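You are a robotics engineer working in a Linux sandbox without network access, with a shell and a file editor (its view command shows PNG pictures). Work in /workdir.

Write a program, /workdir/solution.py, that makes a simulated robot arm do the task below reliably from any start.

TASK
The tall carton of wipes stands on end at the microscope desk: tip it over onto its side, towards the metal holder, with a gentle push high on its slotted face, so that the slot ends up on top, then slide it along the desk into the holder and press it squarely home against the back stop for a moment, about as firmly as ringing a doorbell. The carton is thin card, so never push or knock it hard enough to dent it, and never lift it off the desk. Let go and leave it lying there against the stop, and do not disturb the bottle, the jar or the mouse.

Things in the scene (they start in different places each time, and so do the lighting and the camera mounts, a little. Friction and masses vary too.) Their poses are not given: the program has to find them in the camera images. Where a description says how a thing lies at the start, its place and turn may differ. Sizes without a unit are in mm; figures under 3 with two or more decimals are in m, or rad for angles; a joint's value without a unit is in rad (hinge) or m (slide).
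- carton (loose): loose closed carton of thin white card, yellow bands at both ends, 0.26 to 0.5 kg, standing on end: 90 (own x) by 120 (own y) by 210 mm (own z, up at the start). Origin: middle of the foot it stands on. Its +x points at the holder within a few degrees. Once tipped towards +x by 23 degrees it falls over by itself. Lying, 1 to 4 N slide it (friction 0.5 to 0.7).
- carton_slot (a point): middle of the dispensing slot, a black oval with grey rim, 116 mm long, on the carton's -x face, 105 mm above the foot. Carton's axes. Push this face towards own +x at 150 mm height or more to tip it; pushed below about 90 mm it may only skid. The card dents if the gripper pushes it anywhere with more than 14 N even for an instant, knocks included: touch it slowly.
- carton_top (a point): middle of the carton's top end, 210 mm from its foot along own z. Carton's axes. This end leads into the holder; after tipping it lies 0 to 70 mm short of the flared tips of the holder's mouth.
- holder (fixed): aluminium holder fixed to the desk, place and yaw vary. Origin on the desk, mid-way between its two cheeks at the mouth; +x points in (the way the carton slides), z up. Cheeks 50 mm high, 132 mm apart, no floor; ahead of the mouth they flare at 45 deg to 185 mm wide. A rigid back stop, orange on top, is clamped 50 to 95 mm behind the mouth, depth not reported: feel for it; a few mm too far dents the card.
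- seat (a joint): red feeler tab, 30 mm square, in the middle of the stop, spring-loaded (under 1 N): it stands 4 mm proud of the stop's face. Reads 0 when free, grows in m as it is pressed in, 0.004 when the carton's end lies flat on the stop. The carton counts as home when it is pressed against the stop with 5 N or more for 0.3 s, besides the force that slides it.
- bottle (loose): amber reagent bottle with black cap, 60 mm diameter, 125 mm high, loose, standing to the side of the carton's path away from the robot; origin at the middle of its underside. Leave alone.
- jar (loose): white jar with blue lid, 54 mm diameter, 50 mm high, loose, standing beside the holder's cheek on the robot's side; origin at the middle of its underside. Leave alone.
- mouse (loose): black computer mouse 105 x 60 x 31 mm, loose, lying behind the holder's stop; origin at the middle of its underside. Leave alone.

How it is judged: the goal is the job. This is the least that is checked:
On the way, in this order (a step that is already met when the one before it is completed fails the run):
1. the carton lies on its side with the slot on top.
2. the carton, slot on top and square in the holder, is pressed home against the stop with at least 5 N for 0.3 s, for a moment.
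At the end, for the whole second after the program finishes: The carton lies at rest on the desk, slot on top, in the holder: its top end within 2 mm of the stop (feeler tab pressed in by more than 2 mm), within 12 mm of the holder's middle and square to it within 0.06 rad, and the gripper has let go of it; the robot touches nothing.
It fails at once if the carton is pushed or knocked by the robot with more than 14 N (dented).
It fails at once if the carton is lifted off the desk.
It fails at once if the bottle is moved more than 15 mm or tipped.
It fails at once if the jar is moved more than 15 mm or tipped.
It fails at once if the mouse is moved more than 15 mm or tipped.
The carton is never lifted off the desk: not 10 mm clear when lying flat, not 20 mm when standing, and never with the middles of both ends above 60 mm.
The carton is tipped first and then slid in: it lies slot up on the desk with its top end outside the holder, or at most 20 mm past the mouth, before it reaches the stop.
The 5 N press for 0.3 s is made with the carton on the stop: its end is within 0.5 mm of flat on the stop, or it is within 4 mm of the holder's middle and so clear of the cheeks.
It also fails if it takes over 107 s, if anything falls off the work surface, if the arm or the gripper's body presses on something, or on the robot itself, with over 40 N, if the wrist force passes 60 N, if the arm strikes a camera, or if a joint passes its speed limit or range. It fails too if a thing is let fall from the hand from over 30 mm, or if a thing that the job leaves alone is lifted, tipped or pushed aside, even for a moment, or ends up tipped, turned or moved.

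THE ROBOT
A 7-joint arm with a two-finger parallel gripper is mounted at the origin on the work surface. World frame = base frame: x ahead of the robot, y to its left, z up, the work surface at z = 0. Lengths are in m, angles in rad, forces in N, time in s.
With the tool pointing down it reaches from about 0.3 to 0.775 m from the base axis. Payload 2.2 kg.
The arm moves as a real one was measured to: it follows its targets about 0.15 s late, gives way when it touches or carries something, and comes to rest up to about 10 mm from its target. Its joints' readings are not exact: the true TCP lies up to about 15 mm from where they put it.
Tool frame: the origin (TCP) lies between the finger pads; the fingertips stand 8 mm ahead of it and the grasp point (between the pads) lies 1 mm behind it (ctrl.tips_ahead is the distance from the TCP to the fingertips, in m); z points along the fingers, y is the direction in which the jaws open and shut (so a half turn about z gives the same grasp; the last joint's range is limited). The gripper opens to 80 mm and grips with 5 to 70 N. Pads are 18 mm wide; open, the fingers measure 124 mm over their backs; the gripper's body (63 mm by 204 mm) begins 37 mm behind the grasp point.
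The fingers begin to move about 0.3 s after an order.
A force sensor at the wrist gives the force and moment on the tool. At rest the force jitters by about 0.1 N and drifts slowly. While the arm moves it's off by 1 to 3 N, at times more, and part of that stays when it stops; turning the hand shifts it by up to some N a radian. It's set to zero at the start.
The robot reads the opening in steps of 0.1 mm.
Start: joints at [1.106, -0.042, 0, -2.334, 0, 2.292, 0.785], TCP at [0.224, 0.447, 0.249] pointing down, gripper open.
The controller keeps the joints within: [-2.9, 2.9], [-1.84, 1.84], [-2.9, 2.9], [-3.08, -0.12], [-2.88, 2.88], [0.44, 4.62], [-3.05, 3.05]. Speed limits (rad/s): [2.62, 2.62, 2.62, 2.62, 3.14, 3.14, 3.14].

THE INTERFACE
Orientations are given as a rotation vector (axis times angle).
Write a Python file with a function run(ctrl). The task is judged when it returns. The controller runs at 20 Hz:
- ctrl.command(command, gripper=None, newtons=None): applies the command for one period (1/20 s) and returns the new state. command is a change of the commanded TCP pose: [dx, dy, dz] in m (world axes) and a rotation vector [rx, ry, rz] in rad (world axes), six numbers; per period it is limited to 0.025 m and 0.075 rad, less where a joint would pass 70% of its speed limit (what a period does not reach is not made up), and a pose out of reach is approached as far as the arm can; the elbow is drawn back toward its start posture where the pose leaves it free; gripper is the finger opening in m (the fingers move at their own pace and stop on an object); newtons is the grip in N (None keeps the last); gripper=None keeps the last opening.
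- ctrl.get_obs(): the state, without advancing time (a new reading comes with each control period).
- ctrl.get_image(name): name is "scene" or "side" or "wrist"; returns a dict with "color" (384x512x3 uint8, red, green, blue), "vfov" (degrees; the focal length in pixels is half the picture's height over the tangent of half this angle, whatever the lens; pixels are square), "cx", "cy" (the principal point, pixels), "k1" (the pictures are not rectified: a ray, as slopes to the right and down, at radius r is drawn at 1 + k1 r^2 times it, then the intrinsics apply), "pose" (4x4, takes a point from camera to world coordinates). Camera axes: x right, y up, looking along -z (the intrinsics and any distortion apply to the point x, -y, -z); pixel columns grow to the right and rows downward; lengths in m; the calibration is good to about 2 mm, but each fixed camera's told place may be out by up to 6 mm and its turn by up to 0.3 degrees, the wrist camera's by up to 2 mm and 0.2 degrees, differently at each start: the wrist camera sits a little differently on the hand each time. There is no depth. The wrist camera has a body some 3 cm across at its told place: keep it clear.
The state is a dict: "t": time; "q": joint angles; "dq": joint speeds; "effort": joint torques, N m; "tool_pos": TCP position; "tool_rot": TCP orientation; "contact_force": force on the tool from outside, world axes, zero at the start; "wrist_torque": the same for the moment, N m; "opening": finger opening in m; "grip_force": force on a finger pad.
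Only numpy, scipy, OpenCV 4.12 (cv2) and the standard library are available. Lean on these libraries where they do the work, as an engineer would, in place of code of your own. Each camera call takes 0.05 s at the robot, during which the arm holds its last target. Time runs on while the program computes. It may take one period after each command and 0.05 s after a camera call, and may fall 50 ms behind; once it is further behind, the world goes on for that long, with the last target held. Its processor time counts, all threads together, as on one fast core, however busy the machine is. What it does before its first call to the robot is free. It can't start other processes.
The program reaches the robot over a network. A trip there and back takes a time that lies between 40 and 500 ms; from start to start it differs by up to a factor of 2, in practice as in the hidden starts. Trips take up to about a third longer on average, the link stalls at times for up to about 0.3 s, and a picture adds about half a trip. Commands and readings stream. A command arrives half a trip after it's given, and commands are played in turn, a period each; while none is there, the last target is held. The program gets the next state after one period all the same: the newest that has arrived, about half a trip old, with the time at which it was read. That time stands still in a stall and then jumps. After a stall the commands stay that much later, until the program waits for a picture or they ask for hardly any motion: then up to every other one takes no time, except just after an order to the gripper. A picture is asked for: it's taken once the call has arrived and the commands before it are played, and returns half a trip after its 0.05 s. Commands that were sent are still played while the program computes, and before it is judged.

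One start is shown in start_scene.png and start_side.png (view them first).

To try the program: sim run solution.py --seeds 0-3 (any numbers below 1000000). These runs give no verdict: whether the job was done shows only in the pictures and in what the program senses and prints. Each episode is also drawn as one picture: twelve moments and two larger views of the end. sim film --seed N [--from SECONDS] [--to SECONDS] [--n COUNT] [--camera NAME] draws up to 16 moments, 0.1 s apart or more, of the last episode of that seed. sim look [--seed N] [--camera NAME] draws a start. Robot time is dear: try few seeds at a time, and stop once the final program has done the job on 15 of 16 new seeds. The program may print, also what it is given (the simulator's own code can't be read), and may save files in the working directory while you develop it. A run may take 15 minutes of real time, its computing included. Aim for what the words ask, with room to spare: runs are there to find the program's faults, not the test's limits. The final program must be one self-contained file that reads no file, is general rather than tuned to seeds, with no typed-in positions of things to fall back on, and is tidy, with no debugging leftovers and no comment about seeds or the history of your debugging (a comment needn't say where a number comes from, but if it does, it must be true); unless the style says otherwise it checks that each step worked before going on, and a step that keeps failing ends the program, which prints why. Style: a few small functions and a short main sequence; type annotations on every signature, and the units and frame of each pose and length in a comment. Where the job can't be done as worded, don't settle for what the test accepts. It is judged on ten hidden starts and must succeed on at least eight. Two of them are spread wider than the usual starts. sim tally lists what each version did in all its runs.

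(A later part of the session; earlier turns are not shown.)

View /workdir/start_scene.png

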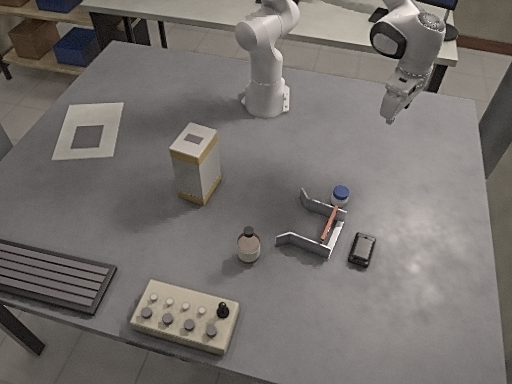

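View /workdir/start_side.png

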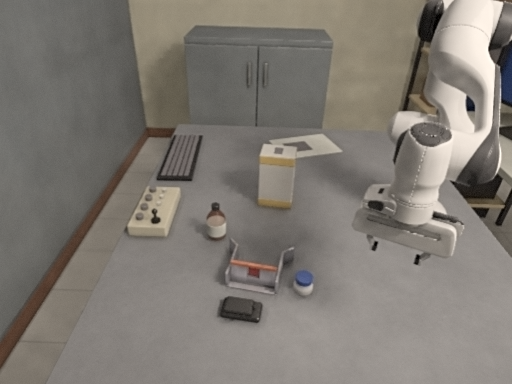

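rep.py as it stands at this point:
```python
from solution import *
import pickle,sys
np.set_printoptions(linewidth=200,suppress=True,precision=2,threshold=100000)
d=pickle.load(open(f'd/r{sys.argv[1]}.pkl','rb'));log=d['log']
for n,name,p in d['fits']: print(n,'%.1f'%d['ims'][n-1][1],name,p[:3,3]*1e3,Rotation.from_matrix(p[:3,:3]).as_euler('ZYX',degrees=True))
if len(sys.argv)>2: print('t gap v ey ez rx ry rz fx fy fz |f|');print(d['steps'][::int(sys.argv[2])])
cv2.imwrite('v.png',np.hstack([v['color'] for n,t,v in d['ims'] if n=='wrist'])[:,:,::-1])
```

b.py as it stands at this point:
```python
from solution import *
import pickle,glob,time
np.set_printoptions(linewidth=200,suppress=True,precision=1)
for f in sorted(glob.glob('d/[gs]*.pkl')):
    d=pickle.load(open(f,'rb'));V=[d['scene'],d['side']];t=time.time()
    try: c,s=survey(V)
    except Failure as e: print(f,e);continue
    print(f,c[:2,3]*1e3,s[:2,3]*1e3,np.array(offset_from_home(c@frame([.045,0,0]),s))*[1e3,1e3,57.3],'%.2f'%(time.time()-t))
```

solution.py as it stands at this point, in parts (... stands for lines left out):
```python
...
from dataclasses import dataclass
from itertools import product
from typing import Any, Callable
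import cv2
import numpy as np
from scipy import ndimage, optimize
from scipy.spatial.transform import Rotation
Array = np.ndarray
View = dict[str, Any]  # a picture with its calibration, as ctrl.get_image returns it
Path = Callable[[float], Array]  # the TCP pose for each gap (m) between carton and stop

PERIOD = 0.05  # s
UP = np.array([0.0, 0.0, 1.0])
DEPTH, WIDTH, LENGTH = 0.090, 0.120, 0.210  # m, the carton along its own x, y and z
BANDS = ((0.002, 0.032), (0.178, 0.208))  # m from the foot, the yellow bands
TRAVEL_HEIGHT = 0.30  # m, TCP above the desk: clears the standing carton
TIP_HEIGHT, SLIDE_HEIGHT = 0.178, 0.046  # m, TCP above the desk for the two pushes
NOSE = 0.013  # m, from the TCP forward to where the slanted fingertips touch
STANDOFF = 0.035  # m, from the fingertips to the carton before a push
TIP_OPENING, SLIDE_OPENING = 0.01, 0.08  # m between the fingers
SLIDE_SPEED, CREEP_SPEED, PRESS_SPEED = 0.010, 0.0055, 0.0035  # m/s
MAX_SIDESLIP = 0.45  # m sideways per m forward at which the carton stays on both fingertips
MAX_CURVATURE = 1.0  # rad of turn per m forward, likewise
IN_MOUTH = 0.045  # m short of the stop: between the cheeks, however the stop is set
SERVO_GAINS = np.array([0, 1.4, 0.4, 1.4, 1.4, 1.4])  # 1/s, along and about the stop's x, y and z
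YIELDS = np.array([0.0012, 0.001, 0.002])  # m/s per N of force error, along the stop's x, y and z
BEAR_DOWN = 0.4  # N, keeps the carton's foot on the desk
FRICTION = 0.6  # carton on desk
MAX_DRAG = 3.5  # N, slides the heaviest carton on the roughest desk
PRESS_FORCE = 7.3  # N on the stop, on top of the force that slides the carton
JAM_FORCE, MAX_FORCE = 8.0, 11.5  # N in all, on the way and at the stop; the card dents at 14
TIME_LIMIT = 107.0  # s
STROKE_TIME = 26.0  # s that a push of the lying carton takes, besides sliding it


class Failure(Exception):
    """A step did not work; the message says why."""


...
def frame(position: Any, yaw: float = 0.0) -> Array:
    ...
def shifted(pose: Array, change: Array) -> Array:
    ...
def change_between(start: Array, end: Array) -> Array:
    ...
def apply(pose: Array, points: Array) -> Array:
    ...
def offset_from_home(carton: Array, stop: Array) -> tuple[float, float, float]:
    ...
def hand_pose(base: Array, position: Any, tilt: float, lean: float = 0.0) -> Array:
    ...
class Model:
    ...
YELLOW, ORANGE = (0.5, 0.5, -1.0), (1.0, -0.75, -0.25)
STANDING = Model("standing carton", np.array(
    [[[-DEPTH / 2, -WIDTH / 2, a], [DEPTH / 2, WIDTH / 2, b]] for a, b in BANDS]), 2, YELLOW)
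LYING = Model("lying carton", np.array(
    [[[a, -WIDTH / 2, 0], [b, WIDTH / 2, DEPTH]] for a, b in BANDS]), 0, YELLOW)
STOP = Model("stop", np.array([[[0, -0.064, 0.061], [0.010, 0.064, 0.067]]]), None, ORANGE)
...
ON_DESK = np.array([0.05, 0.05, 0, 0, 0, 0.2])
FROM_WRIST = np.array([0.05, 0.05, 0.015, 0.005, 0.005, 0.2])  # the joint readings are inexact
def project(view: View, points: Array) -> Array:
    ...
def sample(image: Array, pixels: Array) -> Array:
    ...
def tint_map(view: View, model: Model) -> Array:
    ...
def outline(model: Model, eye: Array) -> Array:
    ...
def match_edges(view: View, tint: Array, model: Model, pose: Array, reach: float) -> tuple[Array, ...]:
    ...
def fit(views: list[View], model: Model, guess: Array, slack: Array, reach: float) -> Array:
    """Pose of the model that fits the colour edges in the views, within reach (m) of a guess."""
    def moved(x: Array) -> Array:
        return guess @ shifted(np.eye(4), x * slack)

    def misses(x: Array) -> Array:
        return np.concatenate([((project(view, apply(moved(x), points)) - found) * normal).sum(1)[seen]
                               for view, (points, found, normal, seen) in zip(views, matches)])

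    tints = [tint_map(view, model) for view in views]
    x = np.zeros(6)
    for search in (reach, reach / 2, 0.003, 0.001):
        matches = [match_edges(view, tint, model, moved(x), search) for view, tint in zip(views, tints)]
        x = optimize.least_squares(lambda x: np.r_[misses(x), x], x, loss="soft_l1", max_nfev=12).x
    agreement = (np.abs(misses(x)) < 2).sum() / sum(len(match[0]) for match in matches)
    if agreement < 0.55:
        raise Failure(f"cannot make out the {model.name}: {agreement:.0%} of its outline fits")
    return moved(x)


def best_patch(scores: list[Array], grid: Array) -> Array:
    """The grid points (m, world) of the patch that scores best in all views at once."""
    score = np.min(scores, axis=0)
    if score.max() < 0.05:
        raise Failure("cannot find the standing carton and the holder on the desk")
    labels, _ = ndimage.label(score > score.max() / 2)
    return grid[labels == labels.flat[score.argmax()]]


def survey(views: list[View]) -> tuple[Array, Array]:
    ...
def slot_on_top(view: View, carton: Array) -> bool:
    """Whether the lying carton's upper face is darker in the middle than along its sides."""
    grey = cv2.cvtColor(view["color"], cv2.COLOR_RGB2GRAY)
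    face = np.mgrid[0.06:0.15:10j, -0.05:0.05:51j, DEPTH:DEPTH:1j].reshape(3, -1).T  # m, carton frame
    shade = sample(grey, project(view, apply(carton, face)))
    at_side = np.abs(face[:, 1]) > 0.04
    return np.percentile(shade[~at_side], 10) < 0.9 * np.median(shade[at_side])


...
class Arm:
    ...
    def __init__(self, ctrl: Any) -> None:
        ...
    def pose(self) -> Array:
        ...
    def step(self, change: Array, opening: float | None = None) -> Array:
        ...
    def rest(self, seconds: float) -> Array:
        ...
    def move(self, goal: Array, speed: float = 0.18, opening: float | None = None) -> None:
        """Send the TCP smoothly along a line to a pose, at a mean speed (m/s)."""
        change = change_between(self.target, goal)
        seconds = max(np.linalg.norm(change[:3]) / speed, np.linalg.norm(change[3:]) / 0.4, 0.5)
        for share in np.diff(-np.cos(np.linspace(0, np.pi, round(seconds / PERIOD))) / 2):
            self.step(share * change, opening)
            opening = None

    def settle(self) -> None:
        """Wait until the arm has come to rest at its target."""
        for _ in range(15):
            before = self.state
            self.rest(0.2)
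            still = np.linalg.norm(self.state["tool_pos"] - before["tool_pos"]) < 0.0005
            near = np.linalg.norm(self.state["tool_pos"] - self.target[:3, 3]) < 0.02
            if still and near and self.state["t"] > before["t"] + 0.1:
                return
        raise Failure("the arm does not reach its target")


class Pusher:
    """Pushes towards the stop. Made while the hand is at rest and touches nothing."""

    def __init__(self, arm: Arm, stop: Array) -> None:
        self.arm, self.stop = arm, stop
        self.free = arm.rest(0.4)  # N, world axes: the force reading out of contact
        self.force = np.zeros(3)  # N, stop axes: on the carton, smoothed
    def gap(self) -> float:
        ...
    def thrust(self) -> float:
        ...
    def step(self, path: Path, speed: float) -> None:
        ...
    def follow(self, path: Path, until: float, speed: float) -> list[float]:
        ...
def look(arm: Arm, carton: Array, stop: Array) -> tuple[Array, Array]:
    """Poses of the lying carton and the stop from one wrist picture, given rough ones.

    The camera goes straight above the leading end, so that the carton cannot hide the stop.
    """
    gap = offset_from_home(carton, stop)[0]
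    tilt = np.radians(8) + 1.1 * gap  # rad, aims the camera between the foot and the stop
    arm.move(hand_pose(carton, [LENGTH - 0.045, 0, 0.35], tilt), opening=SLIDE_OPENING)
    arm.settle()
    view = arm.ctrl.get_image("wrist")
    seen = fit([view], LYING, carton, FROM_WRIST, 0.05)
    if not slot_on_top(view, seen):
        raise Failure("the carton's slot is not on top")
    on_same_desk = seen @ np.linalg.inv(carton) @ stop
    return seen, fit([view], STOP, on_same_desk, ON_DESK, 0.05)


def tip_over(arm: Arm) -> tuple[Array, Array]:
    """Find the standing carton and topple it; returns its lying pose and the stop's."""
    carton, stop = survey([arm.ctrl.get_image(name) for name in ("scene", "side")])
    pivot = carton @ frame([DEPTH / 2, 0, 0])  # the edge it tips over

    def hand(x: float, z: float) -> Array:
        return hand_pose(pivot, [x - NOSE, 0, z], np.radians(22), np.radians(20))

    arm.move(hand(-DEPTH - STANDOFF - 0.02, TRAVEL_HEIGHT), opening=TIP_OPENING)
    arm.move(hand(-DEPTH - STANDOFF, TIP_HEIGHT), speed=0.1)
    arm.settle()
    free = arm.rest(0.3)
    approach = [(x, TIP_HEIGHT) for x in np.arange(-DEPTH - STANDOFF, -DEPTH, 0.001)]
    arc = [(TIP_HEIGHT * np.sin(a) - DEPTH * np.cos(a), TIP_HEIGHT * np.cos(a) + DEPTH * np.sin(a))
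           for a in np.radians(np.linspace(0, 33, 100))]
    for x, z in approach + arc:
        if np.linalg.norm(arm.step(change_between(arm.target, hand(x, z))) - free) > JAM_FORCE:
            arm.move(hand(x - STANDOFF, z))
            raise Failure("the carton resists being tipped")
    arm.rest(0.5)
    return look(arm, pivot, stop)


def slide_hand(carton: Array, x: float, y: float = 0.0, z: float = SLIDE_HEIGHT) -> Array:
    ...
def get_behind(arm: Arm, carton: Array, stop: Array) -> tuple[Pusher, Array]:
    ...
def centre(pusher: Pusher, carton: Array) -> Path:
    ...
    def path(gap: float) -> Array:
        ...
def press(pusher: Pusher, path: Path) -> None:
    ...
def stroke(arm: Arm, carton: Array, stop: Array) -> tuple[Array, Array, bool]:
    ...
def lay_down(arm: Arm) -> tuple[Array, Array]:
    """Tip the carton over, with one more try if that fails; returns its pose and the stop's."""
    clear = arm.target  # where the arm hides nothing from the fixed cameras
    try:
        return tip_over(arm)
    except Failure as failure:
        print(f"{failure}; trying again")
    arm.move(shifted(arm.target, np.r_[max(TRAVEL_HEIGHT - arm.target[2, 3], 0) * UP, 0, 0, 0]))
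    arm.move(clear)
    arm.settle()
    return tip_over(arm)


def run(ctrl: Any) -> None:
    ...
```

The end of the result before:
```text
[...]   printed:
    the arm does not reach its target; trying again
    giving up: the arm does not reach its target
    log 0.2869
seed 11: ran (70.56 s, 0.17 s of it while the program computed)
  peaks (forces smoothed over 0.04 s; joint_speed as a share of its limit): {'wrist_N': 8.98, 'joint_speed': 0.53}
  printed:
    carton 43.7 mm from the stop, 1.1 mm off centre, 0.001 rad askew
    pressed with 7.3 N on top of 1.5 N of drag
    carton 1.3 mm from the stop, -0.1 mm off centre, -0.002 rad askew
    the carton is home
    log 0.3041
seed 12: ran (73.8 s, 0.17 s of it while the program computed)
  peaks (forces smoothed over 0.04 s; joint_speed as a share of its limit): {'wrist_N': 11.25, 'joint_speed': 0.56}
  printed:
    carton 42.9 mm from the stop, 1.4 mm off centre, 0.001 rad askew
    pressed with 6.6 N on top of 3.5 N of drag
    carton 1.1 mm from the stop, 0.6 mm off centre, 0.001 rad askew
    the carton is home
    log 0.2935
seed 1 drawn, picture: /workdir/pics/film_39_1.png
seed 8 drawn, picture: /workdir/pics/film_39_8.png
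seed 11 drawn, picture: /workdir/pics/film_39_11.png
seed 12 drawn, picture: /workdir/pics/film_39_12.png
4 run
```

```bash
cd /workdir; python3 rep.py 0.2869; python3 - <<'E'
import pickle,numpy as np
np.set_printoptions(linewidth=200,suppress=True,precision=3)
d=pickle.load(open('/workdir/d/r0.2869.pkl','rb'));log=d['log']
p=log[0][1]['tool_pos']+np.cumsum([c[:3] for c,o in log],0)
for i in range(0,420,10): o=log[i][1];print('%.2f'%o['t'],p[i],o['tool_pos'],o['q'],o['contact_force'])
E
python3 rep.py 0.2935 8 | tail -45
```

View /workdir/pics/film_39_8.png

```text
2 0.4 standing carton [ 535.95 -233.65    0.  ] [95.05  0.    0.  ]
2 0.4 stop [483.39 176.13   0.  ] [95.73  0.    0.  ]
4 15.7 standing carton [ 536.03 -233.74    0.  ] [95.1  0.   0. ]
4 15.7 stop [483.51 176.19   0.  ] [95.61  0.    0.  ]
5 33.4 lying carton [ 532.6  -197.77    7.8 ] [94.23 -0.07 -0.1 ]
5 33.4 stop [488.76 168.71   8.23] [96.75 -0.07 -0.1 ]
6 36.6 lying carton [ 528.25 -192.74    4.09] [94.58  0.26 -0.19]
0.53 [0.224 0.446 0.249] [0.224 0.446 0.249] [ 1.106 -0.042  0.    -2.336 -0.     2.292  0.785] [ 0.048 -0.017 -0.118]
1.03 [0.235 0.42  0.25 ] [0.226 0.442 0.246] [ 1.104 -0.042 -0.005 -2.342 -0.     2.292  0.784] [ 0.636  0.276 -0.4  ]
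1.53 [0.262 0.353 0.255] [0.248 0.396 0.248] [ 1.061 -0.13  -0.047 -2.439 -0.014  2.304  0.688] [ 0.037  1.373 -0.449]
2.03 [0.303 0.252 0.261] [0.284 0.311 0.253] [ 0.966 -0.303 -0.136 -2.614 -0.071  2.357  0.49 ] [-0.409  0.612 -1.015]
2.53 [0.353 0.129 0.269] [0.331 0.195 0.261] [ 0.797 -0.492 -0.291 -2.762 -0.158  2.399  0.165] [ 1.331  0.759 -0.204]
3.02 [ 0.406 -0.003  0.278] [0.379 0.066 0.27 ] [ 0.617 -0.583 -0.526 -2.787 -0.215  2.432 -0.279] [-1.85  -0.775  0.223]
3.53 [ 0.457 -0.129  0.286] [ 0.424 -0.067  0.284] [ 0.56  -0.539 -0.813 -2.649 -0.15   2.437 -0.793] [-0.573  1.803 -1.787]
4.03 [ 0.501 -0.235  0.293] [ 0.47  -0.185  0.288] [ 0.708 -0.319 -1.157 -2.384  0.164  2.373 -1.333] [0.014 1.469 1.344]
4.53 [ 0.531 -0.309  0.298] [ 0.508 -0.259  0.306] [ 1.263 -0.197 -1.788 -2.118  0.246  2.252 -1.545] [0.722 0.821 1.057]
5.03 [ 0.545 -0.344  0.3  ] [ 0.527 -0.313  0.3  ] [ 1.405 -0.509 -1.921 -1.92  -0.01   2.17  -1.486] [ 0.076 -0.713 -0.09 ]
5.53 [ 0.546 -0.342  0.276] [ 0.536 -0.328  0.296] [ 1.433 -0.621 -1.921 -1.84  -0.111  2.123 -1.448] [ 0.395 -0.379 -0.473]
6.03 [ 0.544 -0.33   0.202] [ 0.529 -0.318  0.241] [ 1.445 -0.72  -1.942 -1.897 -0.212  2.176 -1.416] [ 0.691 -1.091 -0.236]
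6.53 [ 0.544 -0.326  0.178] [ 0.531 -0.307  0.181] [ 1.489 -0.812 -2.007 -1.947 -0.297  2.289 -1.396] [ 0.073 -0.478 -1.163]
7.03 [ 0.544 -0.326  0.178] [ 0.531 -0.308  0.178] [ 1.49  -0.819 -2.008 -1.948 -0.316  2.296 -1.385] [ 0.555  0.28  -0.316]
7.53 [ 0.544 -0.326  0.178] [ 0.531 -0.308  0.178] [ 1.49  -0.82  -2.007 -1.948 -0.328  2.296 -1.376] [ 0.47  -0.076  0.059]
8.03 [ 0.544 -0.326  0.178] [ 0.532 -0.308  0.177] [ 1.49  -0.825 -2.005 -1.948 -0.338  2.295 -1.369] [ 0.398  0.058 -0.198]
8.53 [ 0.544 -0.326  0.178] [ 0.532 -0.307  0.177] [ 1.49  -0.828 -2.003 -1.948 -0.345  2.295 -1.364] [ 0.255  0.01  -0.19 ]
9.03 [ 0.544 -0.326  0.178] [ 0.532 -0.307  0.176] [ 1.49  -0.83  -2.002 -1.948 -0.351  2.295 -1.36 ] [ 0.611  0.108 -0.271]
9.53 [ 0.544 -0.326  0.193] [ 0.532 -0.307  0.176] [ 1.49  -0.831 -2.001 -1.948 -0.355  2.296 -1.357] [ 0.404  0.148 -0.246]
10.03 [ 0.544 -0.326  0.3  ] [ 0.546 -0.311  0.249] [ 1.413 -0.816 -1.856 -1.899 -0.34   2.216 -1.322] [ 1.091 -0.146 -0.988]
10.53 [ 0.535 -0.304  0.299] [ 0.539 -0.306  0.296] [ 1.363 -0.755 -1.775 -1.873 -0.297  2.115 -1.306] [ 0.54  -0.185 -0.642]
11.03 [ 0.508 -0.24   0.294] [ 0.524 -0.261  0.295] [ 1.279 -0.716 -1.683 -2.005 -0.274  2.146 -1.242] [ 0.6    0.284 -1.468]
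11.53 [ 0.467 -0.141  0.288] [ 0.49  -0.176  0.294] [ 1.053 -0.588 -1.429 -2.281 -0.2    2.276 -1.121] [ 2.112 -0.071  0.131]
12.03 [ 0.417 -0.019  0.28 ] [ 0.441 -0.064  0.283] [ 0.729 -0.527 -0.961 -2.576 -0.167  2.392 -0.857] [ 1.739  0.816 -0.766]
12.53 [0.362 0.113 0.271] [0.388 0.064 0.27 ] [ 0.574 -0.537 -0.488 -2.765 -0.127  2.447 -0.459] [ 0.308  0.873 -0.925]
13.03 [0.31  0.238 0.262] [0.328 0.187 0.266] [ 0.611 -0.537 -0.114 -2.813 -0.031  2.448 -0.034] [ 0.736 -0.96  -2.037]
13.53 [0.267 0.342 0.256] [0.281 0.299 0.259] [ 0.709 -0.389  0.119 -2.701  0.032  2.447  0.332] [ 2.184 -2.411  0.012]
14.03 [0.237 0.414 0.251] [0.244 0.393 0.252] [ 0.789 -0.191  0.232 -2.507  0.035  2.39   0.609] [-1.575  0.765  0.165]
14.53 [0.224 0.445 0.249] [0.221 0.448 0.248] [ 0.86  -0.055  0.249 -2.36   0.035  2.335  0.755] [0.221 0.862 0.554]
15.03 [0.224 0.446 0.249] [0.216 0.462 0.246] [ 0.895 -0.016  0.233 -2.315  0.031  2.313  0.793] [0.059 0.159 0.038]
16.07 [0.227 0.438 0.249] [0.216 0.462 0.246] [ 0.934 -0.016  0.193 -2.315  0.031  2.312  0.794] [-0.145  0.162  0.019]
16.57 [0.246 0.391 0.252] [0.231 0.443 0.242] [ 0.943 -0.03   0.144 -2.341  0.021  2.31   0.769] [-0.778 -0.229 -0.398]
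17.07 [0.281 0.306 0.258] [0.257 0.375 0.248] [ 0.931 -0.175  0.039 -2.491  0.006  2.325  0.618] [0.377 1.226 1.278]
17.57 [0.327 0.192 0.265] [0.299 0.275 0.255] [ 0.84  -0.365 -0.101 -2.676 -0.049  2.382  0.36 ] [-1.194  0.626  0.378]
18.07 [0.38  0.063 0.273] [0.35  0.147 0.264] [ 0.668 -0.533 -0.315 -2.792 -0.135  2.421 -0.031] [0.763 0.608 0.645]
18.57 [ 0.433 -0.067  0.282] [0.396 0.016 0.275] [ 0.533 -0.568 -0.584 -2.758 -0.162  2.446 -0.503] [ 1.756 -0.459  0.965]
19.07 [ 0.481 -0.185  0.29 ] [ 0.443 -0.114  0.285] [ 0.534 -0.445 -0.873 -2.567 -0.006  2.444 -1.03 ] [-0.832 -0.895  2.168]
19.57 [ 0.518 -0.277  0.295] [ 0.48  -0.217  0.29 ] [ 0.676 -0.127 -1.202 -2.271  0.452  2.257 -1.608] [ 0.261  0.192 -2.144]
20.07 [ 0.54  -0.332  0.299] [ 0.52  -0.289  0.296] [ 0.303  0.289 -1.008 -1.956  0.776  1.981 -1.932] [0.836 0.945 0.605]
20.57 [ 0.546 -0.346  0.298] [ 0.537 -0.326  0.297] [ 0.     0.368 -0.767 -1.797  0.791  1.901 -1.974] [ 0.772 -0.062 -0.459]
21.07 [ 0.545 -0.336  0.239] [ 0.539 -0.322  0.277] [-0.155  0.371 -0.59  -1.792  0.768  1.912 -1.976] [-0.701  0.791  0.642]
21.57 [ 0.544 -0.327  0.18 ] [ 0.535 -0.31   0.199] [-0.277  0.427 -0.409 -1.878  0.767  2.068 -2.03 ] [-0.198 -0.526 -0.524]
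 [ 39.23  49.46  10.    -0.11  -0.96  -0.    -0.02  -0.01   3.47   0.11  -0.31   3.48]
 [ 39.62  45.31  10.    -0.    -0.88   0.01  -0.03   0.     3.32   0.17  -0.12   3.33]
 [ 50.28  76.23  10.     3.29   2.78   0.9   -0.15   0.33   0.19   0.08   0.28   0.35]
 [ 50.68  72.28  10.     3.06   1.99   0.55   0.16   0.48   0.11   0.13  -0.07   0.19]
 [ 51.08  68.4   10.     1.09   1.24   0.14   0.11   0.26   0.4    0.03   0.23   0.47]
 [ 51.48  64.41  10.     0.02   0.59  -0.02   0.02   0.08   0.1   -0.    -0.05   0.11]
 [ 51.88  60.57  10.    -0.22   0.13  -0.06  -0.05   0.02   0.42   0.19   0.11   0.47]
 [ 52.28  56.83  10.    -0.16  -0.19  -0.1   -0.1    0.06   0.23   0.12   0.19   0.32]
 [ 52.68  53.17  10.    -0.15  -0.58  -0.14  -0.14   0.11   0.26  -0.12   0.03   0.29]
 [ 53.08  49.55  10.    -0.15  -0.92  -0.18  -0.18   0.16   0.35   0.33   0.07   0.48]
 [ 53.48  46.09   5.5   -0.21  -1.08  -0.25  -0.21   0.23   0.23  -0.11   0.3    0.39]
 [ 53.88  44.26   5.5   -0.17  -1.49  -0.27  -0.17   0.27   0.28   0.14   0.1    0.33]
 [ 54.28  42.79   5.5   -0.02  -1.7   -0.34  -0.07   0.29   0.56   0.04   0.     0.56]
 [ 54.68  42.41   5.5   -0.07  -1.77  -0.4    0.13   0.25   2.06  -0.56  -0.74   2.26]
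 [ 55.08  42.08   5.5   -0.08  -1.79  -0.29   0.22   0.03   3.72  -1.36  -1.45   4.21]
 [ 55.48  40.42   5.5    0.03  -1.45  -0.17   0.18  -0.08   3.31  -0.27   0.27   3.33]
 [ 55.88  37.49   5.5    0.71  -1.3    0.02   0.11  -0.1    2.85  -0.03   0.95   3.01]
 [ 56.28  36.01   5.5    0.37  -1.48  -0.01   0.05  -0.03   3.26  -0.28   0.12   3.27]
 [ 56.68  34.1    5.5   -0.01  -1.52  -0.05   0.03   0.03   3.46  -0.26  -0.3    3.48]
 [ 57.08  31.81   5.5   -0.06  -1.48  -0.03   0.03   0.06   3.22  -0.24  -0.22   3.24]
 [ 57.48  29.57   5.5    0.05  -1.43   0.     0.03   0.06   3.52  -0.17   0.05   3.52]
 [ 57.88  27.55   5.5    0.08  -1.42   0.01   0.05   0.07   3.65  -0.29  -0.26   3.67]
 [ 58.28  25.36   5.5   -0.    -1.41   0.     0.03   0.04   3.46  -0.15  -0.1    3.47]
 [ 58.68  23.15   5.5    0.01  -1.39   0.     0.     0.01   3.62  -0.18   0.07   3.63]
 [ 59.08  20.99   5.5    0.01  -1.36  -0.    -0.    -0.01   3.51  -0.21  -0.02   3.51]
 [ 59.48  19.     5.5   -0.04  -1.36  -0.02  -0.    -0.03   3.64  -0.15  -0.34   3.65]
 [ 59.88  16.72   5.5   -0.03  -1.32  -0.    -0.    -0.02   3.32   0.09  -0.06   3.33]
 [ 60.28  14.59   5.5   -0.04  -1.29   0.     0.    -0.02   3.57   0.08  -0.19   3.58]
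 [ 60.68  12.46   5.5   -0.09  -1.28  -0.     0.    -0.01   3.68   0.07  -0.07   3.68]
 [ 61.08  10.23   5.5   -0.1   -1.25  -0.     0.    -0.     3.6    0.07  -0.11   3.6 ]
 [ 61.48   8.19   5.5   -0.1   -1.24  -0.01   0.    -0.01   3.71  -0.06  -0.25   3.72]
 [ 61.88   6.01   3.5    0.03   0.03   0.01   0.     0.     3.76   0.2   -0.34   3.78]
 [ 62.28   4.78   3.5    0.01   0.04  -0.    -0.    -0.     3.96   0.14  -0.31   3.97]
 [ 62.68   3.49   3.5   -0.04   0.04  -0.01   0.01  -0.01   3.9   -0.01  -0.47   3.93]
 [ 63.08   2.61   3.5   -0.06   0.06  -0.02   0.03  -0.02   4.06  -0.11  -0.52   4.1 ]
 [ 63.48   1.22   3.5   -0.08   0.08  -0.01   0.02  -0.01   4.13   0.11  -0.63   4.18]
 [ 63.88  -0.1    3.5   -0.06   0.11  -0.01   0.01  -0.01   4.19   0.23  -0.69   4.26]
 [ 64.28  -0.59   3.5   -0.08   0.1   -0.02   0.07  -0.05   4.94  -0.16  -0.81   5.01]
 [ 64.68  -0.78   3.5   -0.1    0.09  -0.05   0.16  -0.08   6.02  -0.52  -1.28   6.18]
 [ 65.08  -0.97   3.5   -0.1    0.09  -0.06   0.2   -0.11   7.38  -0.98  -1.57   7.6 ]
 [ 65.48  -1.1    3.49  -0.09   0.1   -0.06   0.22  -0.13   8.55  -1.14  -1.86   8.82]
 [ 65.88  -1.22   2.45  -0.08   0.12  -0.05   0.22  -0.14   9.45  -1.16  -1.86   9.7 ]
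 [ 66.28  -1.33   1.28  -0.06   0.13  -0.05   0.22  -0.14  10.15  -1.3   -1.79  10.38]
 [ 66.69  -1.4    0.68  -0.05   0.15  -0.05   0.21  -0.14  10.71  -1.35  -1.84  10.95]
 [ 67.08  -1.41   0.24  -0.05   0.14  -0.04   0.21  -0.15  11.02  -1.29  -1.95  11.26]]
```

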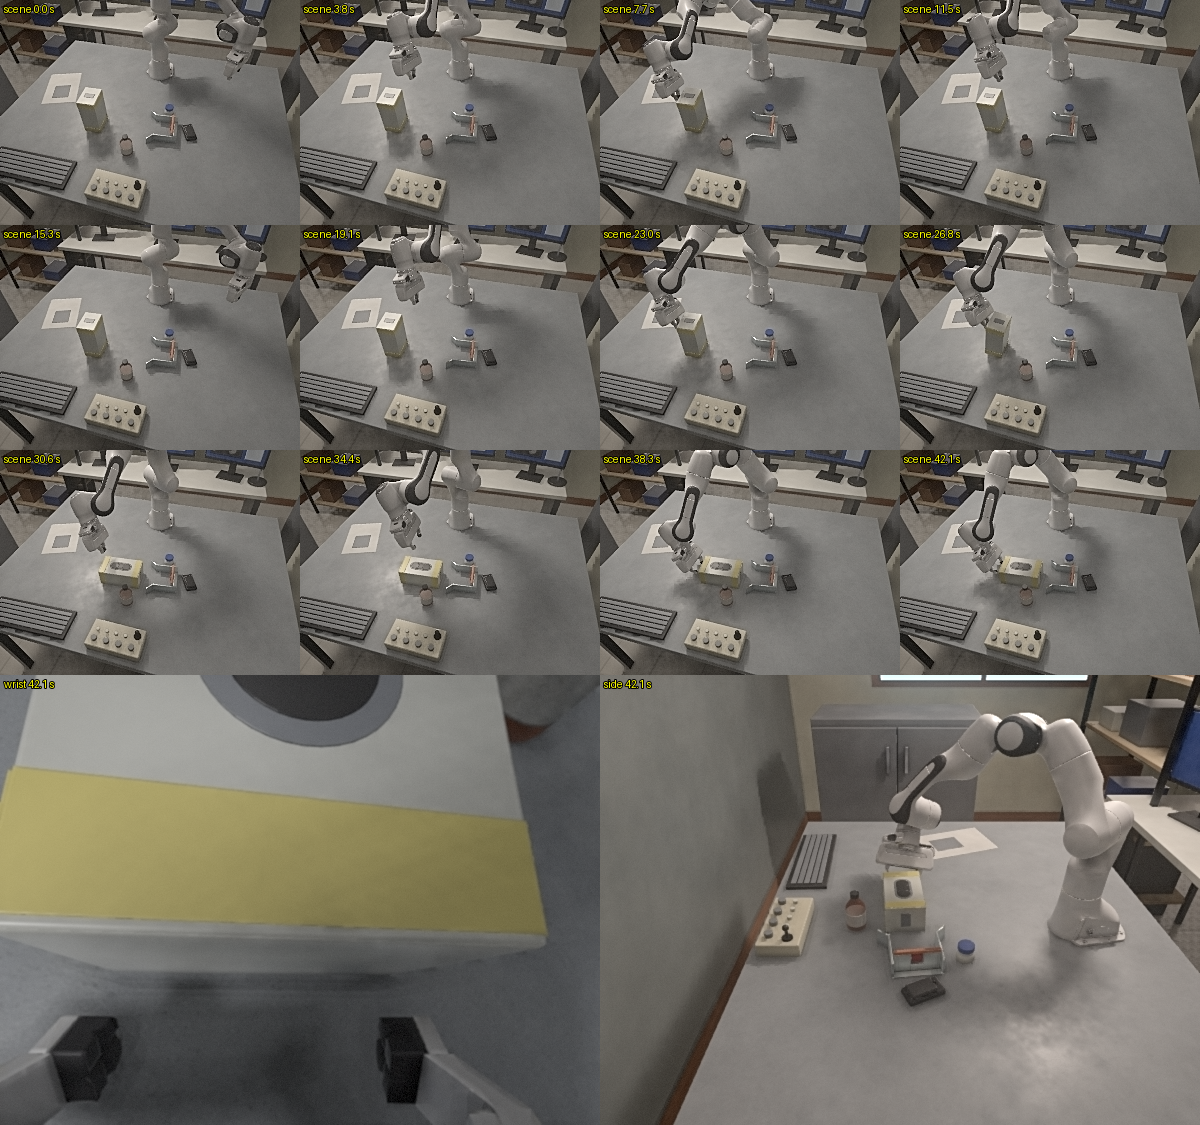

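```bash
cd /workdir; cat > qs.py <<'E'
import pickle,numpy as np,glob,sys
np.set_printoptions(linewidth=200,suppress=True,precision=2)
for f in sys.argv[1:]:
    d=pickle.load(open(f'd/r{f}.pkl','rb'));log=d['log'];print(f)
    p=log[0][1]['tool_pos']+np.cumsum([c[:3] for c,o in log],0)
    for i in (40,60,80,100,120,160,260,340,420,600,880,1100):
        if i<len(log): o=log[i][1];print('  %.1f'%o['t'],(p[i]-o['tool_pos'])*1e3,o['tool_pos'],o['q'])
E
python3 qs.py 0.2663 0.3041 0.2935 0.2705
```

```text
0.2663
  2.6 [ 36.09 -68.85   8.2 ] [0.36 0.22 0.26] [ 0.82 -0.36 -0.31 -2.66 -0.1   2.43  0.09]
  3.6 [ 46.27 -60.9    2.73] [ 0.5  -0.03  0.28] [ 0.68 -0.26 -0.8  -2.46  0.17  2.47 -0.99]
  4.6 [ 26.92 -33.32   1.73] [ 0.61 -0.22  0.3 ] [ 0.16  0.37 -0.69 -1.79  0.76  2.   -1.8 ]
  5.6 [ -0.28   1.85 -32.11] [ 0.65 -0.27  0.29] [-0.26  0.54 -0.35 -1.46  0.73  1.87 -1.85]
  6.6 [ 1.05 -4.    0.03] [ 0.65 -0.25  0.18] [-0.4   0.62 -0.11 -1.59  0.69  2.09 -1.91]
  8.6 [-5.48  4.06  3.43] [ 0.65 -0.24  0.17] [-0.55  0.61  0.11 -1.64  0.57  2.17 -1.87]
  13.6 [-3.13  7.12  3.86] [ 0.62 -0.13  0.2 ] [-0.57  0.42  0.28 -1.92  0.55  2.32 -1.77]
  17.9 [ 13.7  -49.26 -52.85] [0.59 0.   0.31] [-0.22  0.19  0.14 -1.87  0.3   1.96 -1.18]
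  22.1 [ 3.68 -3.58 -3.05] [ 0.62 -0.18  0.05] [-0.62  0.83  0.24 -1.61  0.5   2.12 -1.8 ]
  31.1 [-2.54  5.84  3.75] [ 0.62 -0.12  0.05] [-0.63  0.79  0.34 -1.75  0.49  2.26 -1.77]
  45.4 [ 0.79 -0.92 -0.39] [ 0.62 -0.09  0.12] [-0.46  0.6   0.19 -1.82  0.65  2.18 -1.76]
  56.7 [-2.59  3.39  4.56] [ 0.6  -0.03  0.05] [-0.54  0.72  0.38 -1.91  0.6   2.4  -1.77]
0.3041
  2.7 [ 20.14 -83.61   9.5 ] [0.31 0.18 0.26] [ 0.77 -0.59 -0.28 -2.83 -0.22  2.38  0.26]
  3.6 [ 28.49 -73.4    3.03] [ 0.38 -0.08  0.29] [ 0.49 -0.75 -0.84 -2.77 -0.38  2.41 -0.57]
  4.7 [ 11.12 -23.3    2.43] [ 0.44 -0.27  0.3 ] [ 0.72 -0.5  -1.33 -2.36 -0.03  2.39 -1.26]
  5.7 [  7.05   4.53 -51.89] [ 0.45 -0.28  0.26] [ 0.94 -0.45 -1.58 -2.3   0.06  2.39 -1.4 ]
  6.7 [ 5.78 -2.73 -2.32] [ 0.45 -0.27  0.18] [ 1.21 -0.5  -1.87 -2.37  0.01  2.59 -1.42]
  8.7 [ 5.18  6.08 -0.22] [ 0.46 -0.25  0.18] [ 1.21 -0.51 -1.83 -2.41 -0.02  2.63 -1.37]
  13.7 [ 2.73  5.86 -0.68] [ 0.48 -0.14  0.2 ] [ 1.18 -0.4  -1.57 -2.54  0.19  2.74 -1.32]
  17.9 [  4.03 -54.41 -59.97] [ 0.48 -0.1   0.21] [ 0.25  0.04 -0.59 -2.38  0.68  2.28 -1.49]
  22.2 [ 0.69 -3.67 -3.44] [ 0.47 -0.18  0.05] [-0.61  0.48  0.09 -2.23  0.95  2.36 -2.05]
  31.2 [-2.16  6.09  2.98] [ 0.48 -0.12  0.05] [-0.77  0.49  0.38 -2.31  0.98  2.56 -1.99]
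  45.9 [ 1.38 -0.19 -4.14] [ 0.48 -0.11  0.05] [-0.58  0.44  0.22 -2.32  1.09  2.5  -2.04]
  56.9 [-0.59  4.3   2.23] [ 0.5  -0.05  0.05] [-0.57  0.46  0.36 -2.34  1.18  2.62 -2.02]
0.2935
  2.6 [ 31.58 -70.54   9.31] [0.37 0.16 0.27] [ 0.74 -0.48 -0.36 -2.75 -0.18  2.49  0.05]
  3.6 [ 30.79 -40.75   2.61] [ 0.48 -0.07  0.29] [ 0.68 -0.43 -0.9  -2.56  0.04  2.56 -0.91]
  4.6 [  1.64   2.56 -26.99] [ 0.52 -0.14  0.3 ] [ 0.84 -0.17 -1.18 -2.32  0.47  2.44 -1.44]
  5.6 [ 6.41 -4.21  0.73] [ 0.52 -0.12  0.18] [ 0.5   0.22 -0.81 -2.33  1.04  2.44 -1.88]
  6.6 [-1.45 -2.03  6.02] [ 0.53 -0.12  0.17] [ 0.22  0.21 -0.52 -2.32  1.03  2.49 -1.88]
  8.6 [-3.75  3.34  4.99] [ 0.53 -0.1   0.17] [-0.08  0.17 -0.17 -2.34  0.99  2.56 -1.84]
  13.6 [-2.33  5.63  3.69] [0.54 0.01 0.2 ] [-0.11  0.1   0.1  -2.39  0.95  2.68 -1.61]
  17.8 [ -0.74 -53.41 -56.45] [0.54 0.07 0.24] [ 0.04  0.07  0.01 -2.24  0.59  2.34 -1.08]
  22.1 [ 1.75 -1.74 -3.47] [ 0.53 -0.04  0.06] [-0.41  0.49  0.22 -2.22  1.07  2.51 -1.94]
  31.1 [ 7.83  5.79 -2.61] [0.54 0.01 0.05] [-0.47  0.53  0.41 -2.25  1.12  2.66 -1.92]
  45.4 [ -8.54 -48.98 -46.8 ] [0.57 0.24 0.31] [ 0.19  0.18  0.17 -1.93  0.21  2.2  -0.44]
  56.7 [ 5.95  7.32 -2.84] [0.55 0.1  0.05] [-0.24  0.55  0.37 -2.19  1.29  2.74 -1.89]
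0.2705
  2.6 [ 11.97 -64.51   8.66] [0.26 0.33 0.25] [ 1.   -0.31 -0.09 -2.62 -0.07  2.34  0.6 ]
  3.6 [ 12.3  -76.94   7.7 ] [0.32 0.1  0.27] [ 0.64 -0.78 -0.41 -2.93 -0.32  2.36  0.06]
  4.6 [ 17.87 -63.33   1.87] [ 0.37 -0.13  0.29] [ 0.43 -0.84 -0.95 -2.75 -0.44  2.36 -0.71]
  5.6 [  9.25 -25.23   2.34] [ 0.41 -0.3   0.3 ] [ 0.63 -0.57 -1.33 -2.36 -0.1   2.31 -1.33]
  6.6 [  4.75   4.2  -47.81] [ 0.41 -0.32  0.28] [ 0.81 -0.5  -1.53 -2.25  0.01  2.26 -1.48]
  8.6 [ 6.38  5.67 -1.44] [ 0.41 -0.31  0.18] [ 1.08 -0.53 -1.84 -2.36 -0.04  2.5  -1.53]
  13.6 [0.09 8.74 0.79] [ 0.43 -0.2   0.2 ] [ 0.94 -0.42 -1.52 -2.54  0.16  2.6  -1.49]
  17.6 [-0.18 -1.67  1.69] [ 0.45 -0.01  0.35] [ 0.32 -0.35 -0.41 -2.38  0.15  2.08 -0.82]
  22.4 [ -0.52  -2.6  -28.56] [ 0.43 -0.22  0.08] [-0.57  0.39 -0.08 -2.25  0.85  2.2  -2.09]
  31.7 [-0.8   3.38  4.96] [ 0.44 -0.17  0.05] [-0.86  0.45  0.33 -2.35  0.85  2.46 -2.07]
  46.3 [-1.86  3.31  3.42] [ 0.44 -0.07  0.05] [-0.64  0.39  0.33 -2.45  1.12  2.56 -2.13]
```

```bash
cd /workdir; python3 - <<'E'
s=open('/workdir/solution.py').read()
a=s.index('    def settle(');b=s.index('class Pusher')
s=s[:a]+'''    def swing(self, goal: Array, opening: float | None = None) -> None:
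        """Travel to a distant pose, keeping well out from the base, near which the elbow flips."""
        via = shifted(self.target, change_between(self.target, goal) / 2)
        via[:3, 3] = *(SWING_RADIUS * via[:2, 3] / np.linalg.norm(via[:2, 3])), TRAVEL_HEIGHT
        self.move(via, opening=opening)
        self.move(goal)
        self.settle()

    def wait_until_still(self) -> None:
        """Hold the target until fresh readings show the TCP at rest, for 3 s at most."""
        for _ in range(15):
            before = self.state
            self.rest(0.2)
            moved = np.linalg.norm(self.state["tool_pos"] - before["tool_pos"])
            if moved < 0.0005 and self.state["t"] > before["t"] + 0.1:
                return

    def settle(self) -> None:
        """Come to rest at the target, making up any motion that the controller's limits dropped."""
        goal = self.target
        for tolerance in (0.01, 0.015, 0.02):  # m; five times as much in rad
            self.wait_until_still()
            error = change_between(self.pose, goal)
            if np.linalg.norm(error[:3]) < tolerance and np.linalg.norm(error[3:]) < 5 * tolerance:
                return
            self.target = self.pose
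            self.move(goal, speed=0.05)
        raise Failure("the arm does not reach its target")


'''+s[b:]
s=s.replace("arm.move(hand(-DEPTH - STANDOFF - 0.02, TRAVEL_HEIGHT), opening","arm.swing(hand(-DEPTH - STANDOFF, TRAVEL_HEIGHT), opening")
s=s.replace("    arm.move(clear)\n    arm.settle()\n","    arm.swing(clear)\n")
s=s.replace("TRAVEL_HEIGHT = 0.30  # m, TCP above the desk: clears the standing carton\n","TRAVEL_HEIGHT = 0.28  # m, TCP above the desk: clears the standing carton\nSWING_RADIUS = 0.66  # m, TCP from the base axis halfway through a long move\n")
open('/workdir/solution.py','w').write(s)
E
cat solution.py tail.py > dev.py; sim run dev.py --seeds 8,7,3,13 | tee o.txt; python3 qs.py $(grep '  log' o.txt | awk '{print $2}')
```

```text
seed 8: ran (77.42 s, 0.17 s of it while the program computed)
  peaks (forces smoothed over 0.04 s; joint_speed as a share of its limit): {'wrist_N': 8.75, 'joint_speed': 0.37}
  printed:
    carton 45.5 mm from the stop, 0.5 mm off centre, -0.005 rad askew
    pressed with 6.9 N on top of 2.0 N of drag
    carton 1.1 mm from the stop, -0.8 mm off centre, -0.004 rad askew
    the carton is home
    log 0.2869
seed 7: ran (74.59 s, 0.17 s of it while the program computed)
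  peaks (forces smoothed over 0.04 s; joint_speed as a share of its limit): {'wrist_N': 9.17, 'joint_speed': 0.45}
  printed:
    carton 43.6 mm from the stop, 1.1 mm off centre, 0.001 rad askew
    pressed with 8.1 N on top of 2.0 N of drag
    carton 0.8 mm from the stop, -0.4 mm off centre, -0.007 rad askew
    the carton is home
    log 0.2705
seed 3: ran (73.33 s, 0.17 s of it while the program computed)
  peaks (forces smoothed over 0.04 s; joint_speed as a share of its limit): {'wrist_N': 9.84, 'joint_speed': 0.5}
  printed:
    carton 43.9 mm from the stop, 1.4 mm off centre, 0.000 rad askew
    pressed with 7.3 N on top of 2.7 N of drag
    carton 0.7 mm from the stop, -0.1 mm off centre, -0.002 rad askew
    the carton is home
    log 0.2784
seed 13: ran (72.4 s, 0.21 s of it while the program computed)
  peaks (forces smoothed over 0.04 s; joint_speed as a share of its limit): {'wrist_N': 10.2, 'joint_speed': 0.47}
  printed:
    carton 42.0 mm from the stop, 0.7 mm off centre, 0.002 rad askew
    pressed with 7.0 N on top of 2.9 N of drag
    carton 1.4 mm from the stop, 0.4 mm off centre, -0.001 rad askew
    the carton is home
    log 0.2888
seed 3 drawn, picture: /workdir/pics/film_43_3.png
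seed 7 drawn, picture: /workdir/pics/film_43_7.png
seed 8 drawn, picture: /workdir/pics/film_43_8.png
seed 13 drawn, picture: /workdir/pics/film_43_13.png
4 run
0.2869
  2.5 [ 58.79 -33.72   0.32] [0.5  0.21 0.27] [ 0.72 -0.03 -0.32 -2.3   0.05  2.42 -0.13]
  3.5 [ 8.63 -0.82  0.32] [0.64 0.1  0.28] [ 0.41  0.26 -0.29 -1.93  0.3   2.38 -0.66]
  4.5 [-25.49 -58.28   5.36] [ 0.63 -0.01  0.27] [ 0.15  0.22 -0.22 -1.98  0.38  2.37 -0.99]
  5.5 [ -2.83 -40.86  -0.35] [ 0.55 -0.26  0.28] [-0.33  0.22 -0.23 -1.95  0.59  2.15 -1.75]
  6.5 [ 0.7  -2.6   1.03] [ 0.54 -0.32  0.28] [-0.55  0.31 -0.13 -1.81  0.61  2.02 -1.9 ]
  8.5 [-0.04 -3.45 -1.  ] [ 0.54 -0.32  0.18] [-0.72  0.46  0.07 -1.85  0.61  2.18 -1.97]
  13.5 [-2.26  7.55  4.78] [ 0.54 -0.24  0.19] [-0.77  0.32  0.25 -2.05  0.6   2.28 -1.92]
  17.5 [-7.19 15.17 20.31] [ 0.52 -0.04  0.33] [-0.46 -0.06  0.27 -2.15  0.41  2.04 -1.29]
  22.0 [-0.09 -2.35 -1.61] [ 0.53 -0.24  0.12] [-0.71  0.55  0.13 -1.88  0.63  2.08 -1.91]
  31.0 [-4.14  1.87  4.01] [ 0.53 -0.19  0.05] [-0.8   0.66  0.32 -1.97  0.57  2.29 -1.91]
  45.0 [-22.68  51.11  51.44] [ 0.53 -0.07  0.21] [-0.65  0.19  0.38 -2.2   0.64  2.2  -1.69]
  56.4 [-1.74 -0.61  2.62] [ 0.51 -0.09  0.05] [-0.65  0.55  0.32 -2.17  0.74  2.41 -1.96]
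0.2705
  2.6 [ 68.33 -37.07   1.43] [0.5  0.23 0.27] [ 0.73 -0.   -0.3  -2.27  0.03  2.43 -0.03]
  3.6 [ 1.5  -3.72  0.46] [0.64 0.13 0.28] [ 0.44  0.26 -0.26 -1.94  0.24  2.42 -0.48]
  4.6 [-44.27 -67.35   4.98] [0.6  0.02 0.28] [ 0.22  0.12 -0.21 -2.13  0.31  2.44 -0.77]
  5.6 [-28.69 -48.45   6.51] [ 0.47 -0.22  0.27] [-0.13 -0.08 -0.4  -2.36  0.53  2.36 -1.57]
  6.6 [ 1.83 -1.69  1.4 ] [ 0.42 -0.31  0.28] [-0.35 -0.03 -0.42 -2.27  0.6   2.18 -1.87]
  8.6 [ 2.28 -3.99  1.6 ] [ 0.42 -0.31  0.18] [-0.58  0.17 -0.18 -2.3   0.76  2.31 -2.07]
  13.6 [ 0.08 13.38  5.87] [ 0.43 -0.23  0.19] [-0.68  0.03  0.07 -2.44  0.79  2.38 -1.99]
  17.6 [-2.62 24.   28.28] [ 0.45 -0.03  0.32] [-0.39 -0.32  0.2  -2.45  0.46  2.16 -1.17]
  22.4 [ -2.19  -1.22 -24.2 ] [ 0.44 -0.23  0.12] [-0.6   0.33 -0.06 -2.25  0.82  2.18 -2.04]
  31.4 [-1.08  2.24  5.13] [ 0.43 -0.18  0.04] [-0.88  0.46  0.32 -2.34  0.83  2.45 -2.08]
  46.2 [  0.44  -0.89 -11.19] [ 0.44 -0.16  0.12] [-0.45  0.23 -0.06 -2.4   0.94  2.29 -2.01]
  57.2 [-1.34  4.28  4.21] [ 0.44 -0.1   0.05] [-0.68  0.39  0.32 -2.44  1.06  2.53 -2.12]
0.2784
  2.5 [ 46.03 -14.56   0.88] [0.55 0.25 0.28] [ 0.68  0.12 -0.26 -2.11  0.13  2.42 -0.2 ]
  3.5 [-16.7  -36.     3.43] [0.62 0.2  0.28] [ 0.48  0.26 -0.19 -1.94  0.23  2.42 -0.47]
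  4.5 [-25.67 -55.79   5.33] [ 0.56 -0.03  0.27] [ 0.13  0.01 -0.24 -2.27  0.49  2.44 -1.22]
  5.5 [3.85 0.18 0.5 ] [ 0.5  -0.19  0.28] [-0.14 -0.02 -0.35 -2.26  0.62  2.24 -1.79]
  6.5 [  4.87  -3.47 -41.36] [ 0.5  -0.19  0.25] [-0.24  0.04 -0.25 -2.27  0.67  2.25 -1.85]
  8.5 [-1.74  3.98  1.85] [ 0.5  -0.18  0.18] [-0.41  0.18 -0.05 -2.28  0.79  2.37 -1.99]
  13.5 [-2.29  7.51  4.78] [ 0.5  -0.07  0.19] [-0.34  0.04  0.1  -2.44  0.84  2.48 -1.87]
  17.8 [  1.9  -20.51 -20.34] [0.48 0.11 0.35] [ 0.   -0.2   0.12 -2.26  0.36  2.07 -0.9 ]
  21.9 [ 2.88 -2.91 -3.38] [ 0.49 -0.1   0.06] [-0.48  0.47  0.12 -2.24  0.88  2.36 -2.03]
  30.9 [-0.9   5.65  3.73] [ 0.49 -0.05  0.05] [-0.62  0.48  0.37 -2.31  0.91  2.52 -2.01]
  45.4 [  1.1   -0.09 -22.25] [ 0.5  -0.02  0.11] [-0.23  0.27  0.03 -2.35  1.01  2.37 -1.92]
  56.4 [ 0.52  5.91 -2.28] [0.49 0.03 0.05] [-0.4   0.45  0.35 -2.35  1.13  2.6  -2.03]
0.2888
  2.5 [ 48.37 -14.16   1.17] [0.55 0.26 0.28] [ 0.69  0.14 -0.25 -2.09  0.1   2.43 -0.12]
  3.5 [-14.03 -52.07   5.31] [0.62 0.21 0.27] [ 0.49  0.25 -0.19 -1.95  0.19  2.43 -0.37]
  4.5 [-13.91 -51.2    5.4 ] [ 0.58 -0.05  0.27] [ 0.1   0.06 -0.24 -2.22  0.56  2.49 -1.24]
  5.5 [ 2.63 -1.31  1.23] [ 0.56 -0.14  0.28] [-0.1   0.06 -0.24 -2.2   0.68  2.37 -1.59]
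  6.5 [  5.67  -3.2  -40.05] [ 0.55 -0.14  0.23] [-0.2   0.14 -0.14 -2.21  0.75  2.4  -1.68]
  8.5 [0.03 2.19 0.08] [ 0.56 -0.13  0.18] [-0.35  0.24  0.04 -2.22  0.85  2.51 -1.79]
  13.5 [-2.45  5.75  4.62] [ 0.57 -0.03  0.19] [-0.28  0.18  0.19 -2.29  0.85  2.62 -1.62]
  17.8 [  0.07 -16.43 -15.18] [0.58 0.16 0.35] [ 0.05  0.09  0.16 -1.93  0.28  2.09 -0.65]
  22.0 [  3.02  -1.29 -20.68] [ 0.57 -0.06  0.07] [-0.45  0.53  0.22 -2.09  0.91  2.43 -1.82]
  31.0 [ 5.16  5.95 -1.41] [ 0.57 -0.01  0.05] [-0.56  0.6   0.44 -2.13  0.89  2.62 -1.8 ]
  45.4 [ 3.95 -1.4  -1.68] [0.58 0.   0.12] [-0.35  0.42  0.25 -2.14  0.96  2.48 -1.7 ]
  56.6 [ 2.02  4.93 -2.63] [0.58 0.06 0.05] [-0.45  0.63  0.49 -2.11  0.98  2.73 -1.75]
```

```bash
cd /workdir; sed -i 's/on_same_desk, ON_DESK, 0.05)/on_same_desk, ON_DESK, 0.025)/; s/^STROKE_TIME = 26.0/STROKE_TIME = 28.0/' solution.py
sed 's/^    if agreement < 0.55:/    AG.append((model.name,len(views),agreement))\n&/; s/^    if score.max() < 0.05:/    AG.append(("patch",0,score.max()))\n&/; s/^    return np.percentile(shade\[~at_side\], 10) </    AG.append(("slot",0,-np.percentile(shade[~at_side], 10)\/np.median(shade[at_side])))\n&/' solution.py > sm.py; echo 'AG=[]' >> sm.py
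cat > m.py <<'E'
from sm import *
import pickle,glob
rng=np.random.default_rng(0)
def deg(v,mode):
    if mode==0: return v
    c=v['color'].astype(float);g={1:.55,2:1.3}[mode]
    return {**v,'color':np.clip(c*g*rng.uniform(.9,1.1,3)+rng.normal(0,3,c.shape),0,255).astype(np.uint8)}
for mode in (0,1,2):
    AG.clear();E=[];E2=[]
    for f in glob.glob('d/[gs]*.pkl'):
        d=pickle.load(open(f,'rb'));V=[d['scene'],d['side']]
        try:
            a=survey([deg(v,mode) for v in V])
            if mode: b=survey(V);E2.append(np.abs(a[0]-b[0])[:2,3].max())
        except Failure as e: print(f,e)
    for f in glob.glob('d/r*.pkl'):
        d=pickle.load(open(f,'rb'));F=d['fits']
        for k,(n,name,p) in enumerate(F):
            if name=='stop' and d['ims'][n-1][0]=='wrist':
                v=deg(d['ims'][n-1][2],mode);c=F[k-1][2]
                try:
                    c2=fit([v],LYING,c@frame(rng.uniform(-.02,.02,3)*[1,1,.5],rng.uniform(-.05,.05)),FROM_WRIST,.05);slot_on_top(v,c2)
                    s2=fit([v],STOP,c2@np.linalg.inv(c)@p@frame(rng.uniform(-.014,.014,3)*[1,1,0],rng.uniform(-.05,.05)),ON_DESK,.025)
                    E.append(np.abs(np.subtract(offset_from_home(c2,s2),offset_from_home(c,p)))*[1e3,1e3,57.3])
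                except Failure as e: print(f,n,e)
    print(mode,len(E),np.max(E,0).round(2),np.round(max(E2+[0]),4),{k:round(min(a[2] for a in AG if a[:2]==k),2) for k in {a[:2] for a in AG}})
E
OMP_NUM_THREADS=1 python3 m.py
```

```text
0 33 [0.46 0.21 0.08] 0 {('slot', 0): np.float64(-0.42), ('lying carton', 1): np.float64(1.0), ('patch', 0): np.float32(0.17), ('stop', 1): np.float64(1.0), ('standing carton', 2): np.float64(0.8), ('stop', 2): np.float64(0.8)}
1 33 [1.28 1.67 0.5 ] 0.0017 {('slot', 0): np.float64(-0.42), ('lying carton', 1): np.float64(0.98), ('patch', 0): np.float32(0.17), ('stop', 1): np.float64(0.95), ('standing carton', 2): np.float64(0.78), ('stop', 2): np.float64(0.77)}
2 33 [ 0.74 35.36  0.85] 0.0014 {('slot', 0): np.float64(-0.42), ('lying carton', 1): np.float64(1.0), ('patch', 0): np.float32(0.17), ('stop', 1): np.float64(0.67), ('standing carton', 2): np.float64(0.75), ('stop', 2): np.float64(0.78)}
```

```bash
cd /workdir; sed -i 's/for search in (reach, reach \/ 2, 0.003, 0.001)/for search in (reach, reach, reach, reach \/ 2, 0.003, 0.001)/' solution.py
sed 's/^    if agreement < 0.55:/    AG.append((model.name,len(views),agreement))\n&/; s/^    if score.max() < 0.05:/    AG.append(("patch",0,score.max()))\n&/' solution.py > sm.py; echo 'AG=[]' >> sm.py
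sed -i 's/for mode in (0,1,2)/for mode in (0,0,1,1,2,2,2)/; s/^\( *\)E.append(\(.*\))$/\1E.append(\2)\n\1if E[-1][1]>2: print(f,n,E[-1],offset_from_home(c,p),np.abs(c2-c)[:3,3])/' m.py; OMP_NUM_THREADS=1 python3 m.py | sed 's/np.float[0-9]*//g'
```

```text
0 33 [0.46 0.21 0.09] 0 {('patch', 0): (0.17), ('stop', 1): (1.0), ('standing carton', 2): (0.8), ('lying carton', 1): (1.0), ('stop', 2): (0.8)}
0 33 [0.45 0.21 0.08] 0 {('patch', 0): (0.17), ('stop', 1): (1.0), ('standing carton', 2): (0.8), ('lying carton', 1): (1.0), ('stop', 2): (0.8)}
1 33 [1.08 1.98 0.77] 0.0016 {('patch', 0): (0.17), ('stop', 1): (0.94), ('standing carton', 2): (0.79), ('lying carton', 1): (1.0), ('stop', 2): (0.8)}
d/r0.3041.pkl 3 [ 0.3104555  23.95852094  0.79226662] ((0.11043981079190193), (0.006507099058604103), (0.03799721224105373)) [0.00053658 0.00033835 0.00045639]
1 33 [ 0.71 23.96  0.85] 0.0017 {('patch', 0): (0.17), ('stop', 1): (0.73), ('standing carton', 2): (0.8), ('lying carton', 1): (0.99), ('stop', 2): (0.78)}
2 33 [0.91 0.76 0.3 ] 0.0024 {('patch', 0): (0.17), ('stop', 1): (1.0), ('standing carton', 2): (0.8), ('lying carton', 1): (1.0), ('stop', 2): (0.79)}
d/r0.2888.pkl 3 [0.34177326 3.90472998 0.04071956] ((0.10760348743403803), (0.01258053490806886), (0.03259614794381408)) [0.0002266  0.00021774 0.00016307]
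2 33 [0.66 3.9  0.31] 0.0015 {('patch', 0): (0.17), ('stop', 1): (1.0), ('standing carton', 2): (0.77), ('lying carton', 1): (1.0), ('stop', 2): (0.76)}
2 33 [0.77 0.61 0.27] 0.0011 {('patch', 0): (0.17), ('stop', 1): (1.0), ('standing carton', 2): (0.78), ('lying carton', 1): (1.0), ('stop', 2): (0.8)}
```

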